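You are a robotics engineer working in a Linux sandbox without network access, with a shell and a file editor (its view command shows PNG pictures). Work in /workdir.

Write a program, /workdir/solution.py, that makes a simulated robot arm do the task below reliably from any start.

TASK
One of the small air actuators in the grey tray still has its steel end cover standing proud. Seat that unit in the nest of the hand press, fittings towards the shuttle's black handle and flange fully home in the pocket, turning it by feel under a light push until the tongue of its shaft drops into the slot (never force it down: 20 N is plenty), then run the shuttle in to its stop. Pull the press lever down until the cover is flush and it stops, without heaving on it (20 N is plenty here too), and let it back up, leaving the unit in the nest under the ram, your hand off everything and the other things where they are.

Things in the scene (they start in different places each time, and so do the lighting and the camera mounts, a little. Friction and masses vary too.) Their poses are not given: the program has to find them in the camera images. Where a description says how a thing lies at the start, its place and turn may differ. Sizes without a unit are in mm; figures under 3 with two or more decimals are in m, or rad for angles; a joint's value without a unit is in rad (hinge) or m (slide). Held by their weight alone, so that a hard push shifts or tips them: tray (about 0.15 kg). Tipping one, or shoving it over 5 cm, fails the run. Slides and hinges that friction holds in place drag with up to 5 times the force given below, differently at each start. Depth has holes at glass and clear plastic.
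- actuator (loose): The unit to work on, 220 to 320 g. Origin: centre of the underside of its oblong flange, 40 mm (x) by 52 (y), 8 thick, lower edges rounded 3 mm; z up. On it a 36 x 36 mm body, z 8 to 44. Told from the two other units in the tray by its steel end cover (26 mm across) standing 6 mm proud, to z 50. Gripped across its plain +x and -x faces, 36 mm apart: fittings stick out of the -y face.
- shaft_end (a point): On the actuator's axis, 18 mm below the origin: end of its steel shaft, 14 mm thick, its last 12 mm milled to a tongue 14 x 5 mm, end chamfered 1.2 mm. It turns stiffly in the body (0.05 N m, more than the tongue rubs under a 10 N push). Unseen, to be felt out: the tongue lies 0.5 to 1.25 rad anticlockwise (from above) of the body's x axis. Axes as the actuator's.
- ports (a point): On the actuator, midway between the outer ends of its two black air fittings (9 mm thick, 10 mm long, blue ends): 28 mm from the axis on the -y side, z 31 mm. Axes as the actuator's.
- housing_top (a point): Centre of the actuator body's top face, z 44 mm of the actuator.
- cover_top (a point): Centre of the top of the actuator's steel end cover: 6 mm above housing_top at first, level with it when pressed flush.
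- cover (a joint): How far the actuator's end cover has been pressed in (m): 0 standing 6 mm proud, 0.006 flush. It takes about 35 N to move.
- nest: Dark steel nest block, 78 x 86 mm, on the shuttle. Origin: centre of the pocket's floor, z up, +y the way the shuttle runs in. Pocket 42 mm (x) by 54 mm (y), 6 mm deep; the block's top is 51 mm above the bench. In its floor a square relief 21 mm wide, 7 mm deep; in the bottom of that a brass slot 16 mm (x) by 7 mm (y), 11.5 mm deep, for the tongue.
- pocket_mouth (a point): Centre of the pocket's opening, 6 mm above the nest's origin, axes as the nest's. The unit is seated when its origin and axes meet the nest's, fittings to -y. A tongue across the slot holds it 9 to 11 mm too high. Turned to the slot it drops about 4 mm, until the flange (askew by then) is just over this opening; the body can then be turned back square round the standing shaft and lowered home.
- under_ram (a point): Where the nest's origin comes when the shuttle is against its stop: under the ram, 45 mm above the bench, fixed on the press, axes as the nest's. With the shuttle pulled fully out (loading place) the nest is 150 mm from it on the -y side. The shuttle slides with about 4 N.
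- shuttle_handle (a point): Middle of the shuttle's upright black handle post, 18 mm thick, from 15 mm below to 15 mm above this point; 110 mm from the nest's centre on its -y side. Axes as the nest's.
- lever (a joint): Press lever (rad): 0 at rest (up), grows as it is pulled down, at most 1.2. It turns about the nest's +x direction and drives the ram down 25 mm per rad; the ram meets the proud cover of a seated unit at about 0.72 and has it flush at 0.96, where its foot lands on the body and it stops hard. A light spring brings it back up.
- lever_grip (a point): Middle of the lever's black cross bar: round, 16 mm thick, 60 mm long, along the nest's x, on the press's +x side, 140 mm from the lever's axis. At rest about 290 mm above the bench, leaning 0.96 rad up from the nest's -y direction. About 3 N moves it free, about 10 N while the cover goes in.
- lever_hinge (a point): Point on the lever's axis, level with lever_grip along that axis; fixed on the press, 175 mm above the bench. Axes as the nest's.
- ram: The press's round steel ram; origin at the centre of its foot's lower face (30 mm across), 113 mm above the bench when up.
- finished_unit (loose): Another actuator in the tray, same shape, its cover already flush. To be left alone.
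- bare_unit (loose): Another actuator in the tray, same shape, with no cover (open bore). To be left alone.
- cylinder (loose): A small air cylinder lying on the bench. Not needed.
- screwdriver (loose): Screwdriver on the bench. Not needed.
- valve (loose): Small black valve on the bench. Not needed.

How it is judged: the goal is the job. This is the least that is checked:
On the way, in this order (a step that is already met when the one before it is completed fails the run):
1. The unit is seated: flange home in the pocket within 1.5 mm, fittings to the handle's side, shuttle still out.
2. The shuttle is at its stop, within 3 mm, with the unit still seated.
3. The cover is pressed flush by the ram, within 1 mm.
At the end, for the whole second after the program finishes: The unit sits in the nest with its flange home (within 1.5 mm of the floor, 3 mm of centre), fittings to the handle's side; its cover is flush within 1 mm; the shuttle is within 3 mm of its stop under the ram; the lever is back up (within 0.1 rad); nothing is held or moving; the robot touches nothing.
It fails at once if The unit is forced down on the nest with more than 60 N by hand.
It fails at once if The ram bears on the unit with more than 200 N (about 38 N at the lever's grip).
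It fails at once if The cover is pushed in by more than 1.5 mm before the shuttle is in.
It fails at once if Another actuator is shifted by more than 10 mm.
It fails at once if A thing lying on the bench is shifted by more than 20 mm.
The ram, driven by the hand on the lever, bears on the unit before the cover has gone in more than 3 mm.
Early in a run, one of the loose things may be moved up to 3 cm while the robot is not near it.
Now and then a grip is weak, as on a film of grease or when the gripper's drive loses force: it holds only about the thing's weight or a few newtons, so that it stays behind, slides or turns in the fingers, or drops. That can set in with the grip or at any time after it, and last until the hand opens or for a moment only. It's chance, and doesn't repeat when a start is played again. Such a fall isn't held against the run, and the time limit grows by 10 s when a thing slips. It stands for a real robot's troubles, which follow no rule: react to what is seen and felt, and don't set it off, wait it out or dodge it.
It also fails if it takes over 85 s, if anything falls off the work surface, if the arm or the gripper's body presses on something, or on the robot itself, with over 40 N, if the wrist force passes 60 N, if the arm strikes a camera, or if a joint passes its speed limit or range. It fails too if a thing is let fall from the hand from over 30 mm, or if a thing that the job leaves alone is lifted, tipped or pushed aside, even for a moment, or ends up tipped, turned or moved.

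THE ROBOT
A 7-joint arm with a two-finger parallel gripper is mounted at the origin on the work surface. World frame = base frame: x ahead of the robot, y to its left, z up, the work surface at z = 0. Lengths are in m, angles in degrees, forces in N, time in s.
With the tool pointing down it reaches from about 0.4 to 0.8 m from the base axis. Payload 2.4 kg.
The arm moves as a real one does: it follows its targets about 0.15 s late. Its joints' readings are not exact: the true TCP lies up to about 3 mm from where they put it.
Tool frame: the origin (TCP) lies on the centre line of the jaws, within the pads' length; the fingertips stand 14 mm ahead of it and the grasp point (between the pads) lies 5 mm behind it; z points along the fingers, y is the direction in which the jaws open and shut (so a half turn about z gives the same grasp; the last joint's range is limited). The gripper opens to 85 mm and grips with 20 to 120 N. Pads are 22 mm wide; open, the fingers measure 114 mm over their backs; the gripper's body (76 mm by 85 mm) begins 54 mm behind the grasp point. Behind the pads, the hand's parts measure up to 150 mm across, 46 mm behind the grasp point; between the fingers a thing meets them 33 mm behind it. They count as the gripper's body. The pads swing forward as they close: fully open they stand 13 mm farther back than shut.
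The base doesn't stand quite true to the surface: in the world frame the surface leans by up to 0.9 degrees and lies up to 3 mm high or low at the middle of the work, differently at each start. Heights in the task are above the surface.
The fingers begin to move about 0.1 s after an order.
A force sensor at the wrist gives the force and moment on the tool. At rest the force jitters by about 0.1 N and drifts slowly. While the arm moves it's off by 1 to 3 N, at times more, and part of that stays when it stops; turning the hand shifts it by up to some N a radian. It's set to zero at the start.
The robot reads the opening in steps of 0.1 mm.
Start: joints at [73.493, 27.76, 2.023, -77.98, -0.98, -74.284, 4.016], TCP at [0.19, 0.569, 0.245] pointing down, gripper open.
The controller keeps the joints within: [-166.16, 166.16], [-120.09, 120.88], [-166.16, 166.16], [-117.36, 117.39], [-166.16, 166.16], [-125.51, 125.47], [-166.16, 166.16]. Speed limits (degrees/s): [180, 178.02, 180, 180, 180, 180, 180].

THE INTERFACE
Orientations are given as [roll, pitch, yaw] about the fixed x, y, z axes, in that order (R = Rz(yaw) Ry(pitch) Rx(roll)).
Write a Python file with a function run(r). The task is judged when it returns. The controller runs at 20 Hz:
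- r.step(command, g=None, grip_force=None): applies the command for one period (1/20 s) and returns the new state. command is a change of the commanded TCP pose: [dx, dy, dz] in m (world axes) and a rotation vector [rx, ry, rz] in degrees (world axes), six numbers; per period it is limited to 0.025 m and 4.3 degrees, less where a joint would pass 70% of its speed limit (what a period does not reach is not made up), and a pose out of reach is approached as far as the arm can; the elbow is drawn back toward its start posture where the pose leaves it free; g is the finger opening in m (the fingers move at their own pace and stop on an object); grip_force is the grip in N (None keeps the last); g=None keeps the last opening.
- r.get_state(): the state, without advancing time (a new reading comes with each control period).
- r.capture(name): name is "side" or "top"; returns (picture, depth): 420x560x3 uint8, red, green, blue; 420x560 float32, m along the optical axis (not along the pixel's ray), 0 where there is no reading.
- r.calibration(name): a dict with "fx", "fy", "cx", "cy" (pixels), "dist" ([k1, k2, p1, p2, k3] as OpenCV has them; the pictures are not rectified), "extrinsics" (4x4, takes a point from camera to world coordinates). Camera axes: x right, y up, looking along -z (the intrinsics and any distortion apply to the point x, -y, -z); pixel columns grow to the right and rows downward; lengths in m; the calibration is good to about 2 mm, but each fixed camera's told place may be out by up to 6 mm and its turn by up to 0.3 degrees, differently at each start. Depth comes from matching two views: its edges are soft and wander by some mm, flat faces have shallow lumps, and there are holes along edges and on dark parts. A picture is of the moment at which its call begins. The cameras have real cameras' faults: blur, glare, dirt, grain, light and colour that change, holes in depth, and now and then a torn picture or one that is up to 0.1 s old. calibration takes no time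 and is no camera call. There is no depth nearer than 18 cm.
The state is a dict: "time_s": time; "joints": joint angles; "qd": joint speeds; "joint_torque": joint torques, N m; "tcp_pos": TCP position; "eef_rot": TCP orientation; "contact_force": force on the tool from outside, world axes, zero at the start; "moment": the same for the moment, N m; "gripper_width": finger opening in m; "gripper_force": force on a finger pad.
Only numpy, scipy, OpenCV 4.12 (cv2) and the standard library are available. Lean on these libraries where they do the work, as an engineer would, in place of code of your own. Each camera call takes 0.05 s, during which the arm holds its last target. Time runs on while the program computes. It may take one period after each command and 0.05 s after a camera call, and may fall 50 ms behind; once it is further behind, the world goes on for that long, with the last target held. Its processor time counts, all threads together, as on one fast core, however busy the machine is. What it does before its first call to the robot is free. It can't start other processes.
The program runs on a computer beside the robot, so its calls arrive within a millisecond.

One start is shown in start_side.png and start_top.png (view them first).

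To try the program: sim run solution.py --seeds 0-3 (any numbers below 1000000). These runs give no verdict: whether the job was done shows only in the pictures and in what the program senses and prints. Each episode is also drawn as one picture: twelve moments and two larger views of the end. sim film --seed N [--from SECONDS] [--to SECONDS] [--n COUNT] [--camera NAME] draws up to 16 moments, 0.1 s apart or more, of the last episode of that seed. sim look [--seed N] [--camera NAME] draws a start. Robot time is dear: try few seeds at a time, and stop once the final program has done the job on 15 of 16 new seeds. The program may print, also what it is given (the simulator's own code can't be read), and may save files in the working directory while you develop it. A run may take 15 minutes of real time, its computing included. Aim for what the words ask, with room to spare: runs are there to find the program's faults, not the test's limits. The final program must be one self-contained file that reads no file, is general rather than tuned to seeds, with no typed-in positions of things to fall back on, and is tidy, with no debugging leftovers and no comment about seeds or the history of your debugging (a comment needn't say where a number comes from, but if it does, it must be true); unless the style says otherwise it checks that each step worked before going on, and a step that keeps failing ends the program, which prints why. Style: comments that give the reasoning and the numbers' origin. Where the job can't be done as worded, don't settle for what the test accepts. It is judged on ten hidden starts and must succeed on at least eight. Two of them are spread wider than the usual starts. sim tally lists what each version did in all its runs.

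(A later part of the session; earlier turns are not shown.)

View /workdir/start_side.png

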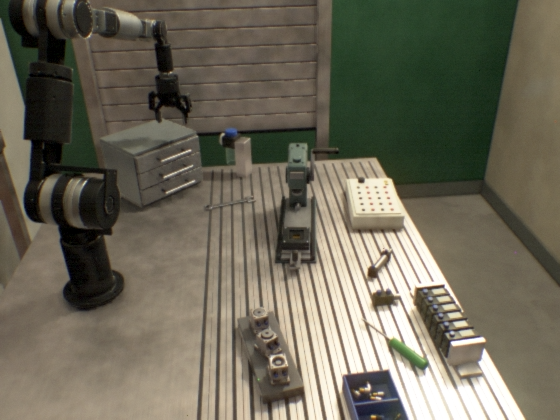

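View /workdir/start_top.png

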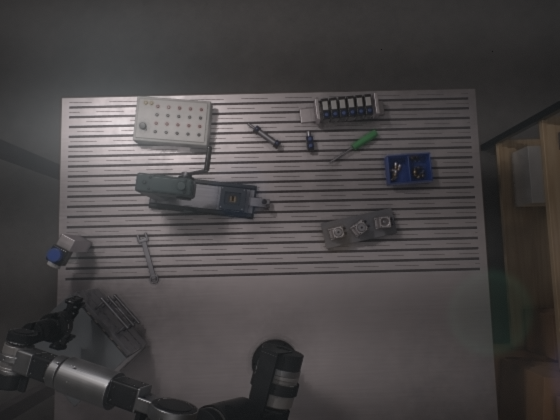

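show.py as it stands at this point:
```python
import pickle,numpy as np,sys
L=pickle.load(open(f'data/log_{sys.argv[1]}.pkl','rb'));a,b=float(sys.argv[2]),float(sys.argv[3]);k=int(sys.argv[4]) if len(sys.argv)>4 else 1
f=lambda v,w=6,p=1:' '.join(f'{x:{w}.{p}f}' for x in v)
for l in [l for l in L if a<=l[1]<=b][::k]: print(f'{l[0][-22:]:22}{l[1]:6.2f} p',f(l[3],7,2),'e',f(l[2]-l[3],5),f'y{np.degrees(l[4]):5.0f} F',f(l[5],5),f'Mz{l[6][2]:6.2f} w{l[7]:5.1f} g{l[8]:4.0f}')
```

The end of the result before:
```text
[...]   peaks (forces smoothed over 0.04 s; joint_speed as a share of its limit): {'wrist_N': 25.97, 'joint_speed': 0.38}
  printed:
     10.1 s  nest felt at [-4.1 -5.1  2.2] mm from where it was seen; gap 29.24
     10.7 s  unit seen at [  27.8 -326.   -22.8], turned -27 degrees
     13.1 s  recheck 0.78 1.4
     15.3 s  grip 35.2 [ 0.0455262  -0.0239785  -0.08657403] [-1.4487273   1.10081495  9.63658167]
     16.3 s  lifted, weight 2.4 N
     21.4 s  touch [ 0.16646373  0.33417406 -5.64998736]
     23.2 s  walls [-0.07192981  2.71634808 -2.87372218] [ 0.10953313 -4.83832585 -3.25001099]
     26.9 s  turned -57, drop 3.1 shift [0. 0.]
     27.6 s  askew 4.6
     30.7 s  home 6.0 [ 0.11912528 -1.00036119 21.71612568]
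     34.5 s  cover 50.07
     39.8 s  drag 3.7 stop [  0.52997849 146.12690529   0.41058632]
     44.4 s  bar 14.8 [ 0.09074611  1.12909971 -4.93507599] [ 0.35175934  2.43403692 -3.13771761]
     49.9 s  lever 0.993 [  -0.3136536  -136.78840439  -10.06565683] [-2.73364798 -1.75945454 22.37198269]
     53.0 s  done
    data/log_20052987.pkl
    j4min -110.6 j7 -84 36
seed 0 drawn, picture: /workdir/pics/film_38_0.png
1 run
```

View /workdir/pics/film_38_0.png

```bash
cd /workdir; python3 show.py 20052987 14.5 16.4 2; python3 show.py 20052987 21 31 2;  python3 show.py 20052987 33.8 34.6 1; python3 show.py 20052987 39 40.2 2; python3 show.py 20052987 43.4 52.5 2
```

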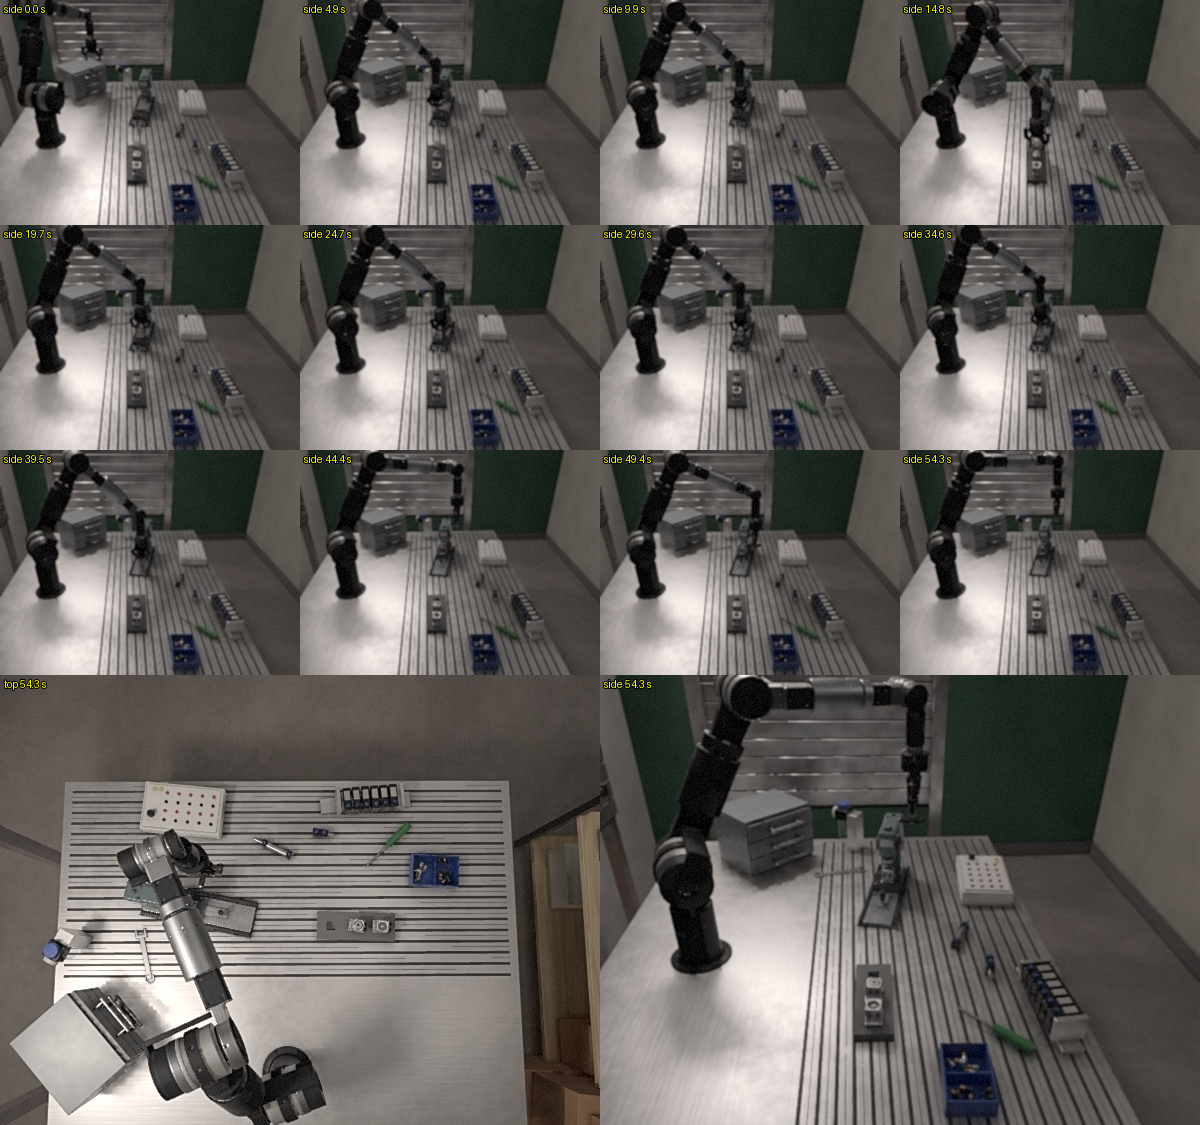

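```text
pick/move              14.54 p   27.65 -325.66    7.97 e   0.2  -0.3  -3.7 y   75 F   0.0  -0.0  -0.1 Mz -0.01 w 62.0 g   0
pick/settle            14.64 p   27.68 -325.66    5.44 e   0.1  -0.3  -1.2 y   75 F   0.1   0.1  -0.4 Mz -0.01 w 62.0 g   0
pick/settle            14.74 p   27.88 -325.64    4.84 e  -0.1  -0.3  -0.6 y   75 F   0.1   0.1  -0.3 Mz -0.00 w 62.0 g   0
pick/tare              14.84 p   28.00 -325.54    4.73 e  -0.2  -0.4  -0.5 y   75 F   0.1  -0.1  -0.2 Mz -0.02 w 62.0 g   0
pick/fingers           14.94 p   27.96 -325.42    4.60 e  -0.1  -0.5  -0.4 y   75 F  -0.1  -0.0   0.0 Mz  0.02 w 62.0 g   0
pick/fingers           15.04 p   27.91 -325.30    4.49 e  -0.1  -0.7  -0.2 y   75 F  -0.0  -0.0  -0.2 Mz -0.01 w 56.1 g   0
pick/fingers           15.14 p   27.85 -325.40    4.41 e  -0.0  -0.6  -0.2 y   75 F  -0.1   0.0  -0.0 Mz  0.01 w 41.3 g   0
pick/fingers           15.24 p   28.03 -325.51    4.58 e  -0.2  -0.5  -0.3 y   75 F  -1.3   1.1  10.7 Mz  0.02 w 35.2 g  71
pick                   15.34 p   28.03 -325.51    4.58 e  -0.3  -0.4   1.4 y   75 F  -2.1   1.4  10.4 Mz  0.01 w 35.2 g  71
pick                   15.44 p   27.95 -325.48    4.92 e  -0.3  -0.4   4.4 y   75 F   0.0   0.0  -2.5 Mz  0.00 w 35.2 g  70
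pick                   15.54 p   26.92 -325.44    7.12 e   0.7  -0.5   5.6 y   75 F  -0.1   0.0  -2.5 Mz  0.03 w 35.2 g  70
pick                   15.64 p   26.27 -325.35   10.43 e   1.4  -0.6   5.7 y   75 F  -0.1   0.1  -2.6 Mz  0.01 w 35.2 g  70
pick                   15.74 p   26.88 -325.27   14.31 e   0.8  -0.6   5.2 y   75 F   0.0   0.0  -2.1 Mz  0.01 w 35.2 g  70
pick                   15.84 p   27.46 -325.32   18.11 e   0.2  -0.6   4.8 y   75 F  -0.1  -0.0  -2.5 Mz  0.01 w 35.2 g  70
pick/settle            15.94 p   27.57 -325.56   21.70 e   0.1  -0.3   2.9 y   75 F  -0.0   0.1  -2.5 Mz  0.02 w 35.2 g  70
pick/settle            16.04 p   27.87 -325.61   24.26 e  -0.2  -0.3   0.4 y   75 F  -0.0  -0.0  -2.1 Mz  0.01 w 35.2 g  70
pick/settle            16.14 p   27.78 -325.69   24.90 e  -0.1  -0.2  -0.3 y   75 F   0.0   0.1  -2.4 Mz  0.00 w 35.2 g  70
pick/tare              16.24 p   27.67 -325.82   24.94 e  -0.0  -0.1  -0.3 y   75 F  -0.1   0.0  -2.3 Mz  0.01 w 35.2 g  70
pick/tare              16.34 p   27.65 -325.95   24.96 e   0.0   0.1  -0.3 y   75 F  -0.1   0.0  -2.5 Mz  0.01 w 35.2 g  70
seat/find_relief/touch 21.04 p   -4.05   -4.76   36.99 e  -0.1  -0.3  -1.7 y   90 F   0.0   0.1   0.0 Mz  0.01 w 35.2 g  70
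seat/find_relief/touch 21.14 p   -4.05   -4.77   35.99 e  -0.1  -0.3  -1.7 y   90 F   0.1   0.0   0.2 Mz -0.00 w 35.2 g  70
seat/find_relief/touch 21.24 p   -4.05   -4.76   34.99 e  -0.1  -0.3  -1.7 y   90 F  -0.0   0.1   0.3 Mz -0.01 w 35.2 g  70
seat/find_relief/touch 21.34 p   -3.97   -4.77   34.60 e  -0.2  -0.3   1.1 y   90 F  -2.0  -0.1  10.9 Mz  0.01 w 35.2 g  71
seat/find_relief/touch 21.44 p   -4.00   -4.79   34.62 e  -0.1  -0.3   1.1 y   90 F  -1.2   0.4   9.0 Mz  0.00 w 35.2 g  71
seat/find_relief/move  21.54 p   -4.08   -4.82   34.79 e  -0.1  -0.3   1.8 y   90 F   0.6   0.9   4.4 Mz  0.00 w 35.2 g  70
seat/find_relief/wait  21.64 p   -4.80   -5.29   35.04 e   0.7   0.2   1.6 y   90 F   0.0  -0.0  -0.2 Mz -0.02 w 35.2 g  70
seat/find_relief/touch 21.74 p   -5.01   -5.40   35.40 e   0.9   1.3   1.2 y   90 F   0.1  -0.0  -0.1 Mz -0.01 w 35.2 g  70
seat/find_relief/touch 21.84 p   -4.59   -4.54   36.04 e   0.5   1.4   0.6 y   90 F   0.1   0.1   0.1 Mz -0.02 w 35.2 g  70
seat/find_relief/touch 21.94 p   -4.25   -3.29   36.68 e   0.1   1.2  -0.1 y   90 F  -0.0   0.0   0.3 Mz  0.00 w 35.2 g  70
seat/find_relief/touch 22.04 p   -4.21   -2.52   37.18 e   0.1   1.4  -0.6 y   90 F   0.1  -2.2  -0.2 Mz -0.00 w 35.2 g  70
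seat/find_relief/touch 22.14 p   -4.15   -2.43   37.44 e   0.0  -1.1  -0.8 y   90 F  -0.4  -2.1  -0.2 Mz -0.01 w 35.2 g  70
seat/find_relief/touch 22.24 p   -4.10   -2.55   37.46 e  -0.0  -1.5  -0.9 y   90 F  -0.0  -1.5  -0.2 Mz  0.00 w 35.2 g  70
seat/find_relief/touch 22.34 p   -3.93   -2.60   37.47 e  -0.2  -2.4  -0.9 y   90 F  -0.3  -1.4  -0.1 Mz  0.00 w 35.2 g  70
seat/find_relief/touch 22.44 p   -3.83   -2.89   37.21 e  -0.3  -3.1  -0.6 y   90 F   0.1   0.0  -0.0 Mz -0.02 w 35.2 g  70
seat/find_relief/touch 22.54 p   -4.22   -4.02   36.67 e   0.1  -3.0  -0.1 y   90 F   0.1   0.1  -0.2 Mz -0.01 w 35.2 g  70
seat/find_relief/touch 22.64 p   -4.28   -5.53   36.60 e   0.1  -2.5  -0.0 y   90 F  -0.1   0.0  -0.1 Mz -0.00 w 35.2 g  70
seat/find_relief/touch 22.74 p   -4.14   -6.87   36.77 e  -0.0  -2.1  -0.2 y   90 F   0.1  -0.0   0.0 Mz -0.01 w 35.2 g  70
seat/find_relief/touch 22.84 p   -4.06   -8.05   36.89 e  -0.1  -2.0  -0.3 y   90 F  -0.0   0.2  -0.1 Mz -0.01 w 35.2 g  70
seat/find_relief/touch 22.94 p   -4.03   -9.18   36.93 e  -0.1  -1.8  -0.3 y   90 F   0.0   0.0   0.1 Mz -0.01 w 35.2 g  70
seat/find_relief/touch 23.04 p   -4.00   -9.81   36.96 e  -0.1  -2.2  -0.4 y   90 F  -0.2   1.9   0.0 Mz  0.00 w 35.2 g  70
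seat/find_relief/touch 23.14 p   -4.03   -9.95   37.00 e  -0.1   1.1  -0.4 y   90 F  -0.1   2.7  -0.2 Mz -0.03 w 35.2 g  70
seat/move              23.24 p   -4.14   -9.75   37.01 e   0.0   1.6  -0.5 y   90 F   0.1   1.0  -0.2 Mz -0.00 w 35.2 g  70
seat/move              23.34 p   -4.07   -9.27   37.22 e  -0.1   3.1  -1.1 y   90 F   0.0  -0.2   0.1 Mz -0.01 w 35.2 g  70
seat/move              23.44 p   -3.85   -7.50   36.95 e  -0.3   1.3  -0.8 y   88 F   0.1   0.1  -0.0 Mz  0.00 w 35.2 g  70
seat/move              23.54 p   -3.78   -6.64   36.66 e  -0.5   0.5  -0.6 y   84 F   0.1  -0.0  -0.1 Mz -0.01 w 35.2 g  70
seat/move              23.64 p   -3.97   -6.40   36.53 e  -0.4   0.3  -0.4 y   79 F   0.1   0.0  -0.3 Mz  0.00 w 35.2 g  70
seat/move              23.74 p   -3.99   -6.47   36.53 e  -0.4   0.3  -0.4 y   75 F   0.1   0.0  -0.1 Mz -0.01 w 35.2 g  70
seat/move              23.84 p   -3.97   -6.57   36.51 e  -0.5   0.4  -0.4 y   73 F   0.2  -0.1   0.1 Mz -0.01 w 35.2 g  70
seat/touch             23.94 p   -4.04   -6.51   36.43 e  -0.4   0.4  -0.9 y   73 F   0.2   0.0   0.0 Mz -0.02 w 35.2 g  70
seat/touch             24.04 p   -4.34   -6.29   36.09 e  -0.1   0.2  -1.2 y   73 F   0.3   0.2  -0.4 Mz  0.00 w 35.2 g  70
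seat/touch             24.14 p   -4.39   -6.36   35.80 e  -0.1   0.2  -1.5 y   73 F   0.2  -0.0  -0.2 Mz -0.02 w 35.2 g  70
seat/touch             24.24 p   -4.04   -5.88   35.45 e  -0.4  -0.2  -1.8 y   73 F   0.2   0.1  -0.0 Mz -0.02 w 35.2 g  70
seat/touch             24.34 p   -3.93   -5.03   34.94 e  -0.5  -1.1  -1.8 y   73 F   0.2  -0.1   1.0 Mz -0.02 w 35.2 g  70
seat/touch             24.44 p   -3.88   -5.02   34.61 e  -0.6  -1.1   1.1 y   73 F  -1.0   0.2   7.9 Mz -0.00 w 35.2 g  70
seat/touch             24.54 p   -3.74   -5.03   34.68 e  -0.7  -1.1   1.1 y   73 F  -0.3   0.2   4.0 Mz  0.00 w 35.2 g  71
seat                   24.64 p   -4.00   -5.43   34.96 e  -0.5  -0.7   0.6 y   73 F   0.2  -0.0   0.7 Mz -0.00 w 35.2 g  70
seat                   24.74 p   -4.44   -5.85   35.00 e  -0.0  -0.3   0.2 y   73 F   0.2   0.0   0.3 Mz  0.01 w 35.2 g  70
seat                   24.84 p   -4.51   -5.92   35.03 e   0.1  -0.2  -0.2 y   73 F   0.2   0.1   0.2 Mz -0.00 w 35.2 g  70
seat                   24.94 p   -4.58   -5.96   34.98 e   0.1  -0.2  -0.5 y   73 F   0.2  -0.0   0.2 Mz -0.00 w 35.2 g  70
seat                   25.04 p   -4.65   -5.98   34.92 e   0.2  -0.1  -0.7 y   71 F   0.2   0.0   0.7 Mz -0.00 w 35.2 g  70
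seat                   25.14 p   -4.59   -5.84   34.98 e   0.1  -0.3  -1.1 y   69 F   0.2   0.0   0.4 Mz -0.00 w 35.2 g  70
seat                   25.24 p   -4.82   -6.16   34.79 e   0.3   0.1  -1.3 y   67 F   0.3   0.3   2.6 Mz -0.02 w 35.2 g  70
seat                   25.34 p   -4.72   -6.41   34.56 e   0.1   0.3  -1.2 y   65 F  -0.2  -0.0   4.8 Mz -0.01 w 35.2 g  70
seat                   25.44 p   -4.61   -6.38   34.47 e  -0.0   0.3  -1.1 y   63 F   0.1  -0.2   5.2 Mz -0.02 w 35.2 g  70
seat                   25.54 p   -4.58   -6.32   34.39 e  -0.1   0.3  -1.1 y   61 F   0.0  -0.2   5.3 Mz -0.02 w 35.2 g  70
seat                   25.64 p   -4.56   -6.25   34.33 e  -0.1   0.2  -1.1 y   59 F   0.2  -0.1   5.0 Mz -0.01 w 35.2 g  70
seat                   25.74 p   -4.54   -6.19   34.26 e  -0.2   0.2  -1.1 y   57 F   0.2  -0.2   5.4 Mz -0.02 w 35.2 g  70
seat                   25.84 p   -4.47   -6.30   34.18 e  -0.3   0.3  -1.0 y   55 F   0.3  -0.7   5.1 Mz -0.01 w 35.2 g  70
seat                   25.94 p   -4.39   -6.35   34.12 e  -0.4   0.4  -1.1 y   53 F   0.4  -1.0   4.9 Mz -0.02 w 35.2 g  70
seat                   26.04 p   -4.35   -6.34   34.05 e  -0.5   0.4  -1.0 y   51 F   0.5  -0.9   5.0 Mz -0.03 w 35.2 g  70
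seat                   26.14 p   -4.48   -5.99   33.89 e  -0.4   0.1  -1.0 y   49 F   0.6  -0.1   3.0 Mz -0.02 w 35.2 g  70
seat                   26.24 p   -4.53   -5.91   33.76 e  -0.3   0.0  -1.0 y   47 F   0.4  -0.1   3.8 Mz -0.03 w 35.2 g  70
seat                   26.34 p   -4.55   -5.89   33.61 e  -0.3   0.0  -1.0 y   45 F   0.5  -0.1   3.5 Mz -0.03 w 35.2 g  70
seat                   26.44 p   -4.58   -5.86   33.45 e  -0.3   0.0  -1.0 y   43 F   0.5  -0.0   3.5 Mz -0.02 w 35.2 g  70
seat                   26.54 p   -4.88   -5.86   33.00 e  -0.1   0.1  -0.8 y   41 F   0.7   0.3   0.2 Mz -0.03 w 35.2 g  70
seat                   26.64 p   -5.09   -5.83   32.63 e   0.1   0.1  -0.8 y   39 F   0.6   0.3   0.1 Mz -0.03 w 35.2 g  70
seat                   26.74 p   -5.23   -5.83   32.30 e   0.2   0.1  -0.8 y   37 F   0.6   0.3  -0.1 Mz -0.04 w 35.2 g  70
seat                   26.84 p   -5.38   -5.91   31.92 e   0.4   0.2  -0.8 y   35 F   0.6  -0.1   0.1 Mz -0.03 w 35.2 g  70
seat                   26.94 p   -5.51   -6.02   31.54 e   0.5   0.3  -0.8 y   33 F   0.6  -0.1   0.0 Mz -0.05 w 35.2 g  70
seat/rest              27.04 p   -5.60   -6.11   31.18 e   0.6   0.4  -0.8 y   33 F   0.6  -0.2   0.2 Mz -0.03 w 35.2 g  70
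seat/rest              27.14 p   -5.42   -6.04   30.96 e   0.4   0.4  -0.9 y   33 F   0.7  -0.1  -0.2 Mz -0.03 w 35.2 g  70
seat/rest              27.24 p   -5.09   -5.58   30.77 e   0.1  -0.1  -1.1 y   33 F   0.6  -0.1  -0.1 Mz -0.03 w 35.2 g  70
seat/rest              27.34 p   -4.74   -4.87   30.40 e  -0.3  -0.8  -1.1 y   33 F   0.5  -1.1  -0.0 Mz -0.05 w 35.2 g  70
seat/rest              27.44 p   -4.51   -4.90   29.97 e  -0.5  -0.8  -1.0 y   33 F  -0.1  -0.8   6.9 Mz -0.03 w 35.2 g  71
seat/rest              27.54 p   -4.41   -4.91   29.95 e  -0.6  -0.8  -0.9 y   33 F  -0.7  -0.7   9.9 Mz -0.02 w 35.2 g  71
seat/rest              27.64 p   -4.41   -4.91   29.95 e  -0.6  -0.8  -0.6 y   33 F  -0.5  -0.8   8.8 Mz -0.02 w 35.2 g  71
seat                   27.74 p   -4.30   -5.08   30.03 e  -0.7  -0.7   0.9 y   38 F   0.5  -0.5   1.7 Mz -0.03 w 35.2 g  70
seat                   27.84 p   -4.72   -5.32   30.21 e  -0.2  -0.5   0.7 y   43 F   0.6  -0.6   0.2 Mz -0.03 w 35.2 g  70
seat                   27.94 p   -4.87   -5.67   30.46 e   0.0  -0.2   0.5 y   48 F   0.7  -1.2  -0.4 Mz -0.05 w 35.2 g  70
seat                   28.04 p   -4.81   -5.77   30.49 e   0.0  -0.2   0.5 y   53 F   0.7  -0.9  -0.3 Mz -0.06 w 35.2 g  70
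seat                   28.14 p   -4.73   -5.84   30.49 e   0.0  -0.2   0.5 y   58 F   0.6  -0.7  -1.5 Mz -0.07 w 35.2 g  70
seat                   28.24 p   -4.66   -5.91   30.49 e   0.0  -0.2   0.5 y   63 F   0.5  -0.7  -1.6 Mz -0.08 w 35.2 g  70
seat                   28.34 p   -4.58   -5.96   30.49 e   0.0  -0.2   0.5 y   68 F   0.5  -0.7  -0.9 Mz -0.07 w 35.2 g  70
seat                   28.44 p   -4.49   -6.01   30.49 e   0.0  -0.1   0.5 y   73 F   0.6  -0.7  -1.1 Mz -0.07 w 35.2 g  70
seat                   28.54 p   -4.40   -6.04   30.50 e   0.0  -0.1   0.5 y   78 F   0.5  -0.8  -1.2 Mz -0.06 w 35.2 g  70
seat                   28.64 p   -4.31   -6.07   30.49 e   0.0  -0.1   0.5 y   83 F   0.5  -0.6  -1.2 Mz -0.06 w 35.2 g  70
seat                   28.74 p   -4.21   -6.10   30.49 e   0.0  -0.1   0.5 y   88 F   0.3  -0.7  -0.7 Mz -0.05 w 35.2 g  70
seat/wait              28.84 p   -4.12   -6.11   30.50 e  -0.0  -0.1   0.5 y   90 F   0.5  -0.8  -1.4 Mz -0.04 w 35.2 g  70
seat/wait              28.94 p   -4.09   -6.10   30.52 e  -0.1  -0.1   0.4 y   90 F   0.7  -1.1  -1.0 Mz -0.07 w 35.2 g  70
seat/rest              29.04 p   -4.06   -6.12   30.53 e  -0.1  -0.1   0.1 y   90 F   0.4  -0.8  -1.3 Mz -0.06 w 35.2 g  70
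seat/rest              29.14 p   -4.09   -6.14   30.59 e  -0.1  -0.1  -0.5 y   90 F   0.2  -0.4  -1.5 Mz -0.04 w 35.2 g  70
seat/rest              29.24 p   -4.16   -6.17   30.67 e   0.0  -0.0  -1.2 y   90 F   0.5  -0.2  -1.2 Mz -0.04 w 35.2 g  70
seat/rest              29.34 p   -4.18   -6.17   30.56 e   0.0  -0.0  -1.7 y   90 F   0.1  -0.3   1.8 Mz -0.06 w 35.2 g  70
seat/rest              29.44 p   -4.15   -6.13   30.01 e   0.0  -0.1  -1.6 y   90 F  -0.0  -0.9   1.5 Mz -0.05 w 35.2 g  70
seat/rest              29.54 p   -4.14   -6.12   29.21 e   0.0  -0.1  -1.4 y   90 F   0.1  -1.1   1.4 Mz -0.07 w 35.2 g  70
seat/rest              29.64 p   -4.15   -6.11   28.50 e   0.0  -0.1  -1.2 y   90 F   0.0  -1.2   1.1 Mz -0.06 w 35.2 g  70
seat/rest              29.74 p   -4.15   -6.10   27.90 e   0.0  -0.1  -1.1 y   90 F  -0.0  -1.4   1.4 Mz -0.05 w 35.2 g  70
seat/rest              29.84 p   -4.13   -6.10   27.34 e  -0.0  -0.1  -1.1 y   90 F  -0.1  -1.5   1.4 Mz -0.07 w 35.2 g  70
seat/rest              29.94 p   -4.12   -6.09   26.81 e  -0.0  -0.1  -1.0 y   90 F  -0.1  -1.8   1.4 Mz -0.05 w 35.2 g  70
seat/rest              30.04 p   -4.10   -6.09   26.28 e  -0.0  -0.2  -1.0 y   90 F  -0.1  -2.0   1.5 Mz -0.06 w 35.2 g  70
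seat/rest              30.14 p   -4.09   -6.08   25.77 e  -0.0  -0.2  -1.0 y   90 F  -0.1  -2.0   1.7 Mz -0.05 w 35.2 g  70
seat/rest              30.24 p   -4.08   -6.09   25.26 e  -0.1  -0.2  -1.0 y   90 F  -0.1  -2.0   1.5 Mz -0.06 w 35.2 g  70
seat/rest              30.34 p   -4.06   -6.09   24.77 e  -0.1  -0.3  -1.0 y   90 F  -0.1  -2.0   1.5 Mz -0.04 w 35.2 g  70
seat/rest              30.44 p   -4.05   -6.10   24.27 e  -0.1  -0.3  -1.1 y   90 F  -0.1  -2.0   1.5 Mz -0.06 w 35.2 g  70
seat/rest              30.54 p   -4.03   -6.11   23.97 e  -0.1  -0.4  -1.3 y   90 F  -2.2  -2.4   7.7 Mz -0.06 w 35.2 g  71
seat/rest              30.64 p   -4.02   -6.11   23.96 e  -0.2  -0.5  -1.3 y   90 F  -2.8  -2.5  10.8 Mz -0.05 w 35.2 g  71
seat/wait              30.74 p   -4.02   -6.11   23.96 e  -0.3  -0.5   0.0 y   90 F  -2.8  -2.4  10.9 Mz -0.07 w 35.2 g  71
seat/wait              30.84 p   -4.04   -6.11   24.00 e  -0.2  -0.5  -0.0 y   90 F  -0.4  -2.0   2.5 Mz -0.07 w 35.2 g  71
seat/fingers           30.94 p   -4.08   -6.13   24.02 e  -0.2  -0.5  -0.1 y   90 F   0.5  -1.6   0.5 Mz -0.06 w 35.2 g  70
cover_height/touch     33.84 p   -4.02   -4.74   71.52 e  -0.1  -0.4  -1.8 y   90 F   0.1   0.1   0.0 Mz -0.00 w  0.0 g   0
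cover_height/touch     33.89 p   -4.03   -4.75   71.01 e  -0.1  -0.4  -1.8 y   90 F  -0.1  -0.1   0.3 Mz -0.01 w  0.0 g   0
cover_height/touch     33.94 p   -4.04   -4.75   70.51 e  -0.1  -0.4  -1.8 y   90 F   0.0   0.0   0.1 Mz -0.00 w  0.0 g   0
cover_height/touch     33.99 p   -4.04   -4.76   70.00 e  -0.1  -0.4  -1.8 y   90 F   0.1  -0.1   0.0 Mz -0.01 w  0.0 g   0
cover_height/touch     34.04 p   -4.04   -4.76   69.50 e  -0.1  -0.4  -1.8 y   90 F  -0.0  -0.1   0.2 Mz -0.01 w  0.0 g   0
cover_height/touch     34.09 p   -4.04   -4.76   69.00 e  -0.1  -0.3  -1.8 y   90 F  -0.0  -0.1   0.1 Mz -0.02 w  0.0 g   0
cover_height/touch     34.14 p   -4.04   -4.76   68.50 e  -0.1  -0.3  -1.7 y   90 F  -0.1   0.1   0.1 Mz -0.02 w  0.0 g   0
cover_height/touch     34.19 p   -4.05   -4.76   67.99 e  -0.1  -0.3  -1.7 y   90 F  -0.0   0.0  -0.1 Mz -0.02 w  0.0 g   0
cover_height/touch     34.24 p   -4.05   -4.76   67.49 e  -0.1  -0.3  -1.7 y   90 F  -0.0   0.0   0.0 Mz -0.02 w  0.0 g   0
cover_height/touch     34.29 p   -4.05   -4.76   66.99 e  -0.1  -0.3  -1.7 y   90 F  -0.1   0.0  -0.0 Mz -0.01 w  0.0 g   0
cover_height/touch     34.34 p   -4.05   -4.77   66.49 e  -0.1  -0.3  -1.7 y   90 F   0.0   0.0  -0.1 Mz -0.00 w  0.0 g   0
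cover_height/touch     34.39 p   -4.01   -4.77   66.32 e  -0.1  -0.3  -2.1 y   90 F  -1.8  -0.2  11.8 Mz -0.01 w  0.0 g   6
cover_height/touch     34.44 p   -3.99   -4.77   66.32 e  -0.1  -0.3   1.0 y   90 F  -2.5  -0.3  11.7 Mz -0.01 w  0.0 g   6
cover_height/touch     34.49 p   -4.01   -4.77   66.33 e  -0.1  -0.3   1.0 y   90 F  -1.8  -0.2  11.1 Mz  0.00 w  0.0 g   6
cover_height/touch     34.54 p   -4.03   -4.77   66.34 e  -0.1  -0.3   1.0 y   90 F  -1.3   0.0   9.7 Mz -0.01 w  0.0 g   5
run_in/move            34.59 p   -4.05   -4.78   66.36 e  -0.1  -1.0   2.3 y   90 F  -0.5   0.3   5.8 Mz -0.02 w  0.0 g   3
run_in/touch           39.04 p   -3.65   -1.65    8.67 e  -0.5   2.3  -0.4 y   90 F   3.1  -3.9  -2.4 Mz -0.05 w -0.0 g   2
run_in/touch           39.14 p   -3.64   -0.16    8.66 e  -0.5   2.3  -0.4 y   90 F   3.1  -3.9  -2.3 Mz -0.05 w -0.0 g   2
run_in/touch           39.24 p   -3.62    1.33    8.66 e  -0.5   2.3  -0.4 y   90 F   3.2  -4.0  -2.4 Mz -0.06 w -0.0 g   2
run_in/touch           39.34 p   -3.61    2.82    8.66 e  -0.5   2.3  -0.4 y   90 F   3.2  -3.9  -2.3 Mz -0.05 w -0.0 g   2
run_in/touch           39.44 p   -3.59    4.30    8.66 e  -0.5   2.3  -0.4 y   90 F   3.3  -4.0  -2.2 Mz -0.05 w -0.0 g   2
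run_in/touch           39.54 p   -3.58    4.95    8.65 e  -0.6   3.2  -0.4 y   90 F   3.6  -7.4  -1.0 Mz -0.03 w -0.0 g   4
run_in/touch           39.64 p   -3.60    4.99    8.65 e  -0.5   4.7  -0.4 y   90 F   3.7 -10.8   0.8 Mz -0.06 w -0.0 g   6
run_in/touch           39.74 p   -3.61    5.02    8.66 e  -0.5  -1.0  -0.4 y   90 F   3.4 -13.4   2.7 Mz -0.04 w  0.0 g   8
run_in/touch           39.84 p   -3.53    4.92    8.63 e  -0.6  -0.9  -0.4 y   90 F   0.9  -5.8   3.7 Mz -0.02 w -0.0 g   3
run_in/move            39.94 p   -3.52    4.88    8.62 e  -0.6  -4.6  -0.4 y   90 F   1.5  -2.7   1.5 Mz -0.02 w -0.0 g   2
run_in/move            40.04 p   -4.42    4.17    8.30 e   0.3  -8.9  -0.1 y   90 F  -0.1   0.1  -0.6 Mz -0.02 w  0.0 g   0
pull                   40.14 p   -5.30    0.21    8.06 e   1.2  -6.2   0.2 y   90 F  -0.1  -0.0  -0.5 Mz -0.01 w  0.0 g   0
pull/settle            43.44 p   80.79   50.99  243.53 e   0.1  -0.3  -1.6 y    0 F  -0.1   0.0  -0.3 Mz  0.01 w 50.0 g   0
pull/settle            43.54 p   80.95   51.07  242.33 e  -0.1  -0.3  -0.4 y    0 F  -0.0   0.1  -0.1 Mz -0.01 w 50.0 g   0
pull/settle            43.64 p   81.06   51.12  241.55 e  -0.2  -0.4   0.4 y    0 F  -0.0   0.2   0.1 Mz -0.01 w 50.0 g   0
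pull/fingers           43.74 p   81.03   51.10  241.33 e  -0.2  -0.4   0.6 y    0 F  -0.1   0.1   0.1 Mz  0.00 w 50.0 g   0
pull/fingers           43.84 p   81.02   51.08  241.69 e  -0.2  -0.4   0.2 y    0 F   0.0   0.1  -0.0 Mz -0.01 w 44.1 g   0
pull/fingers           43.94 p   81.00   51.08  242.02 e  -0.1  -0.4  -0.1 y    0 F  -0.1   0.2  -0.0 Mz -0.02 w 29.3 g   0
pull/fingers           44.04 p   80.95   51.92  241.97 e  -0.1  -1.2  -0.0 y    0 F   1.6  -1.3   1.0 Mz -0.17 w 14.8 g  39
pull/fingers           44.14 p   80.95   51.87  242.00 e  -0.1  -1.1  -0.1 y    0 F   0.9   1.9  -1.9 Mz -0.15 w 14.8 g  39
pull                   44.24 p   80.94   51.84  241.99 e  -0.1  -0.9  -0.1 y    0 F   1.1   2.6  -2.5 Mz -0.14 w 14.8 g  39
pull                   44.34 p   80.94   51.84  241.99 e  -0.1  -0.8  -0.1 y    0 F   0.9   2.5  -3.0 Mz -0.15 w 14.8 g  39
pull                   44.44 p   80.95   51.85  242.00 e  -0.1  -0.6  -0.1 y    0 F   0.4   2.4  -3.1 Mz -0.16 w 14.8 g  39
pull                   44.54 p   80.94   51.63  241.84 e  -0.1  -4.9  -3.7 y    0 F   1.3   3.2  -2.5 Mz -0.17 w 14.8 g  39
pull                   44.64 p   80.93   49.13  239.91 e  -0.0  -6.5  -5.4 y    0 F   0.3   4.8   0.5 Mz -0.16 w 14.8 g  39
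pull                   44.74 p   80.91   45.47  236.95 e  -0.0  -6.1  -5.6 y    0 F  -0.6   7.8   2.6 Mz -0.16 w 14.8 g  39
pull                   44.84 p   80.87   41.79  234.07 e   0.0  -5.1  -5.4 y    0 F  -0.7   7.4   4.4 Mz -0.14 w 14.8 g  39
pull                   44.94 p   80.85   38.22  231.08 e   0.0  -3.9  -4.9 y    0 F  -1.4   5.2   5.3 Mz -0.14 w 14.8 g  39
pull                   45.04 p   80.83   35.37  228.29 e  -0.0  -3.8  -4.8 y    0 F  -1.4   5.5   6.3 Mz -0.14 w 14.8 g  39
pull                   45.14 p   80.80   32.95  225.65 e  -0.1  -3.7  -4.7 y    0 F  -1.1   5.9   6.0 Mz -0.14 w 14.8 g  39
pull                   45.24 p   80.79   30.48  223.11 e  -0.2  -3.6  -4.8 y    0 F  -1.2   6.3   5.6 Mz -0.15 w 14.8 g  39
pull                   45.34 p   80.77   28.22  220.49 e  -0.2  -3.5  -4.9 y    0 F  -1.1   7.0   5.0 Mz -0.14 w 14.8 g  39
pull                   45.44 p   80.74   25.98  217.81 e  -0.2  -3.3  -5.0 y    0 F  -0.7   6.4   4.8 Mz -0.14 w 14.8 g  39
pull                   45.54 p   80.73   23.84  215.05 e  -0.2  -3.3  -5.4 y    0 F  -0.6   5.9   5.5 Mz -0.13 w 14.8 g  39
pull                   45.64 p   80.71   21.74  212.11 e  -0.2  -3.1  -5.3 y    0 F  -0.7   6.1   5.8 Mz -0.15 w 14.8 g  40
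pull                   45.74 p   80.69   19.72  209.14 e  -0.2  -2.9  -5.4 y    0 F  -0.8   6.4   6.0 Mz -0.14 w 14.8 g  40
pull                   45.84 p   80.68   17.83  206.19 e  -0.2  -2.8  -5.4 y    0 F  -0.9   6.4   6.2 Mz -0.15 w 14.8 g  40
pull                   45.94 p   80.66   16.01  203.22 e  -0.2  -2.6  -5.5 y    0 F  -0.9   6.4   5.7 Mz -0.16 w 14.8 g  40
pull                   46.04 p   80.65   14.26  200.19 e  -0.2  -2.5  -5.7 y    0 F  -1.0   6.2   6.2 Mz -0.15 w 14.8 g  40
pull                   46.14 p   80.63   12.55  197.08 e  -0.2  -2.3  -5.8 y    0 F  -1.0   6.1   6.7 Mz -0.14 w 14.8 g  40
pull                   46.24 p   80.61   10.97  194.05 e  -0.3  -2.1  -5.9 y    0 F  -0.9   5.8   6.7 Mz -0.15 w 14.8 g  41
pull                   46.34 p   80.60    9.53  191.12 e  -0.3  -2.0  -6.4 y    0 F  -1.0   5.8   5.8 Mz -0.15 w 14.8 g  41
pull                   46.44 p   80.60    8.15  188.20 e  -0.3  -1.9  -6.8 y    0 F  -1.2   6.0   4.9 Mz -0.15 w 14.8 g  41
pull                   46.54 p   80.58    6.87  185.28 e  -0.4  -1.8  -7.6 y    0 F  -1.0   5.8   6.6 Mz -0.15 w 14.8 g  41
pull                   46.64 p   80.57    5.54  182.08 e  -0.4  -1.4  -7.6 y    0 F  -1.1   5.6   7.0 Mz -0.14 w 14.8 g  41
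pull                   46.74 p   80.56    4.24  178.74 e  -0.5  -1.1  -7.7 y    0 F  -1.1   5.1   7.2 Mz -0.15 w 14.8 g  42
pull                   46.84 p   80.55    3.05  175.47 e  -0.5  -0.5  -6.8 y    0 F  -1.1   4.8   7.1 Mz -0.14 w 14.8 g  42
pull                   46.94 p   80.55    2.08  172.64 e  -0.5  -0.1  -6.5 y    0 F  -1.3   4.9   7.4 Mz -0.14 w 14.8 g  42
pull                   47.04 p   80.54    1.28  170.14 e  -0.6   0.1  -6.4 y    0 F  -1.1   4.4   8.3 Mz -0.13 w 14.8 g  42
pull                   47.14 p   80.54    0.55  167.71 e  -0.6   0.3  -6.4 y    0 F  -1.1   3.8   7.6 Mz -0.12 w 14.8 g  42
pull                   47.24 p   80.53   -0.14  165.27 e  -0.7   0.5  -6.4 y    0 F  -1.2   3.6   7.3 Mz -0.12 w 14.8 g  42
pull                   47.34 p   80.53   -0.80  162.83 e  -0.7   0.7  -6.4 y    0 F  -1.2   3.5   7.8 Mz -0.14 w 14.8 g  43
pull                   47.44 p   80.52   -1.41  160.39 e  -0.8   0.9  -6.5 y    0 F  -1.1   3.3   7.9 Mz -0.14 w 14.8 g  43
pull                   47.54 p   80.54   -1.91  158.18 e  -0.8   1.0  -6.7 y    0 F  -2.1   3.3  13.6 Mz -0.12 w 14.8 g  43
pull                   47.64 p   80.55   -2.27  156.53 e  -1.1   1.0  -6.8 y    0 F  -2.6   2.9  14.2 Mz -0.11 w 14.8 g  44
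pull                   47.74 p   80.54   -2.67  154.61 e  -1.3   1.1  -6.5 y    0 F  -2.2   2.9  14.1 Mz -0.13 w 14.8 g  44
pull                   47.84 p   80.54   -3.00  152.93 e  -1.4   1.2  -6.6 y    0 F  -1.8   3.0  14.3 Mz -0.12 w 14.8 g  44
pull                   47.94 p   80.53   -3.31  151.30 e  -1.6   1.2  -6.6 y    0 F  -1.4   2.7  13.8 Mz -0.13 w 14.8 g  44
pull                   48.04 p   80.53   -3.60  149.64 e  -1.6   1.3  -6.7 y    0 F  -1.2   2.8  14.1 Mz -0.14 w 14.8 g  44
pull                   48.14 p   80.52   -3.87  147.96 e  -1.7   1.4  -6.8 y    0 F  -1.2   2.8  14.1 Mz -0.13 w 14.8 g  44
pull                   48.24 p   80.52   -4.14  146.22 e  -1.7   1.5  -6.8 y    0 F  -1.0   2.5  13.8 Mz -0.13 w 14.8 g  44
pull                   48.34 p   80.52   -4.38  144.46 e  -1.8   1.6  -6.7 y    0 F  -1.0   2.5  14.1 Mz -0.12 w 14.8 g  44
pull                   48.44 p   80.52   -4.60  142.72 e  -1.8   1.8  -6.7 y    0 F  -0.9   2.0  13.0 Mz -0.12 w 14.8 g  44
pull                   48.54 p   80.51   -4.81  140.97 e  -1.8   1.9  -6.8 y    0 F  -0.9   2.0  14.1 Mz -0.12 w 14.8 g  44
pull                   48.64 p   80.51   -5.00  139.16 e  -1.8   2.0  -6.8 y    0 F  -0.9   2.2  14.3 Mz -0.12 w 14.8 g  45
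pull                   48.74 p   80.51   -5.17  137.39 e  -1.8   2.2  -6.7 y    0 F  -0.8   1.9  14.0 Mz -0.13 w 14.8 g  45
pull                   48.84 p   80.51   -5.31  135.67 e  -1.9   2.3  -6.7 y    0 F  -1.0   1.8  14.5 Mz -0.13 w 14.8 g  45
pull                   48.94 p   80.51   -5.44  133.94 e  -1.9   2.5  -6.7 y    0 F  -0.8   0.9  13.0 Mz -0.13 w 14.8 g  45
pull                   49.04 p   80.51   -5.54  132.20 e  -1.9   2.6  -6.8 y    0 F  -0.9   1.3  14.5 Mz -0.13 w 14.8 g  45
pull                   49.14 p   80.51   -5.62  130.38 e  -1.9   2.7  -6.7 y    0 F  -1.0   1.1  14.7 Mz -0.12 w 14.8 g  45
pull                   49.24 p   80.51   -5.70  128.62 e  -2.0   2.9  -6.6 y    0 F  -0.9   1.0  14.1 Mz -0.12 w 14.8 g  45
pull                   49.34 p   80.51   -5.74  126.93 e  -2.0   3.1  -6.6 y    0 F  -0.9   0.8  14.7 Mz -0.12 w 14.8 g  45
pull                   49.44 p   80.51   -5.76  125.26 e  -2.0   3.2  -6.6 y    0 F  -0.9   0.6  14.7 Mz -0.13 w 14.8 g  45
pull                   49.54 p   80.51   -5.78  123.59 e  -2.0   3.4  -6.6 y    0 F  -0.9   0.3  14.1 Mz -0.12 w 14.8 g  45
pull                   49.64 p   80.53   -5.77  122.42 e  -2.1   3.5  -6.6 y    0 F  -2.5  -0.3  21.7 Mz -0.12 w 14.8 g  46
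pull                   49.74 p   80.55   -5.77  122.04 e  -2.4   3.4  -5.3 y    0 F  -3.4  -1.1  24.5 Mz -0.12 w 14.8 g  47
pull                   49.84 p   80.55   -5.77  121.96 e  -2.7   3.3  -3.8 y    0 F  -3.3  -1.2  25.4 Mz -0.14 w 14.8 g  47
pull                   49.94 p   80.55   -5.77  122.18 e  -3.0   3.3  -2.5 y    0 F  -2.7  -1.8  22.4 Mz -0.13 w 14.8 g  46
pull                   50.04 p   80.47   -5.82  123.03 e  -3.1   3.2   5.7 y    0 F   2.3   0.0  12.8 Mz -0.13 w 14.8 g  45
pull                   50.14 p   80.40   -5.87  126.53 e  -2.6   3.8  11.2 y    0 F   7.2   0.6   3.0 Mz -0.14 w 14.8 g  45
pull                   50.24 p   80.39   -5.61  134.01 e  -1.8   4.7  12.6 y    0 F   7.4  -1.7  -1.0 Mz -0.12 w 14.8 g  44
pull                   50.34 p   80.36   -4.85  142.09 e  -0.9   5.5  13.4 y    0 F   6.6  -2.8  -2.1 Mz -0.10 w 14.8 g  44
pull                   50.44 p   80.37   -3.57  150.49 e  -0.3   6.4  13.7 y    0 F   4.8  -2.9  -2.2 Mz -0.07 w 14.8 g  43
pull                   50.54 p   80.40   -1.80  158.97 e   0.1   7.3  13.8 y    0 F   3.3  -3.4  -4.9 Mz -0.07 w 14.8 g  42
pull                   50.64 p   80.46    0.65  167.95 e   0.3   8.1  13.3 y    0 F   1.2  -5.2  -3.0 Mz -0.08 w 14.8 g  42
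pull                   50.74 p   80.54    3.74  177.03 e   0.2   8.6  12.5 y    0 F  -0.5  -7.6  -0.9 Mz -0.09 w 14.8 g  42
pull                   50.84 p   80.59    7.33  185.81 e   0.2   8.8  11.9 y    0 F  -1.3  -8.3  -0.3 Mz -0.10 w 14.8 g  41
pull                   50.94 p   80.63   11.30  194.13 e   0.1   9.2  11.5 y    0 F  -1.0  -8.2  -1.5 Mz -0.14 w 14.8 g  41
pull                   51.04 p   80.66   15.75  202.19 e  -0.0   9.7  11.0 y    0 F  -0.7  -7.2  -0.7 Mz -0.12 w 14.8 g  40
pull                   51.14 p   80.71   20.68  209.97 e  -0.1  10.2  10.4 y    0 F  -0.6  -7.4  -1.9 Mz -0.11 w 14.8 g  40
pull                   51.24 p   80.77   26.57  218.06 e  -0.1  10.3   9.0 y    0 F  -0.7  -6.5   0.1 Mz -0.11 w 14.8 g  39
pull                   51.34 p   80.84   33.07  225.85 e  -0.2  10.2   7.6 y    0 F  -0.7  -6.8   0.6 Mz -0.12 w 14.8 g  39
pull                   51.44 p   80.90   39.37  232.50 e  -0.3  10.6   7.0 y    0 F  -0.7  -7.4   0.7 Mz -0.13 w 14.8 g  38
pull/wait              51.54 p   80.97   45.55  238.29 e  -0.3   4.4   1.2 y    0 F  -1.2  -7.8   1.6 Mz -0.15 w 14.8 g  38
pull/wait              51.64 p   81.00   48.51  240.86 e  -0.3   1.5  -1.4 y    0 F  -0.8  -7.3   1.8 Mz -0.15 w 14.8 g  38
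pull/wait              51.74 p   80.99   48.96  241.26 e  -0.3   1.0  -1.8 y    0 F  -0.3  -7.0   1.1 Mz -0.14 w 14.8 g  38
pull/fingers           51.84 p   80.99   49.13  241.39 e  -0.3   0.9  -1.9 y    0 F  -0.0  -7.2   1.0 Mz -0.13 w 14.8 g  38
pull/fingers           51.94 p   80.72   50.86  241.36 e  -0.1  -0.9  -1.9 y    0 F  -0.0   0.2  -0.4 Mz  0.00 w 28.1 g   0
pull/fingers           52.04 p   80.46   51.40  240.90 e   0.2  -1.4  -1.4 y    0 F   0.0   0.0  -0.2 Mz  0.00 w 43.1 g   0
pull/fingers           52.14 p   80.47   51.39  240.54 e   0.2  -1.4  -1.1 y    0 F   0.0  -0.1  -0.2 Mz -0.02 w 50.0 g   0
pull/fingers           52.24 p   80.48   51.40  240.35 e   0.2  -1.4  -0.9 y    0 F  -0.1   0.0  -0.3 Mz -0.00 w 50.0 g   0
pull/move              52.34 p   80.48   51.40  240.31 e   0.2  -1.4   4.8 y    0 F  -0.1  -0.1  -0.4 Mz -0.01 w 50.0 g   0
pull/move              52.44 p   79.94   51.02  242.50 e   0.7  -1.0  15.7 y    0 F  -0.0   0.0  -0.4 Mz  0.00 w 50.0 g   0
```

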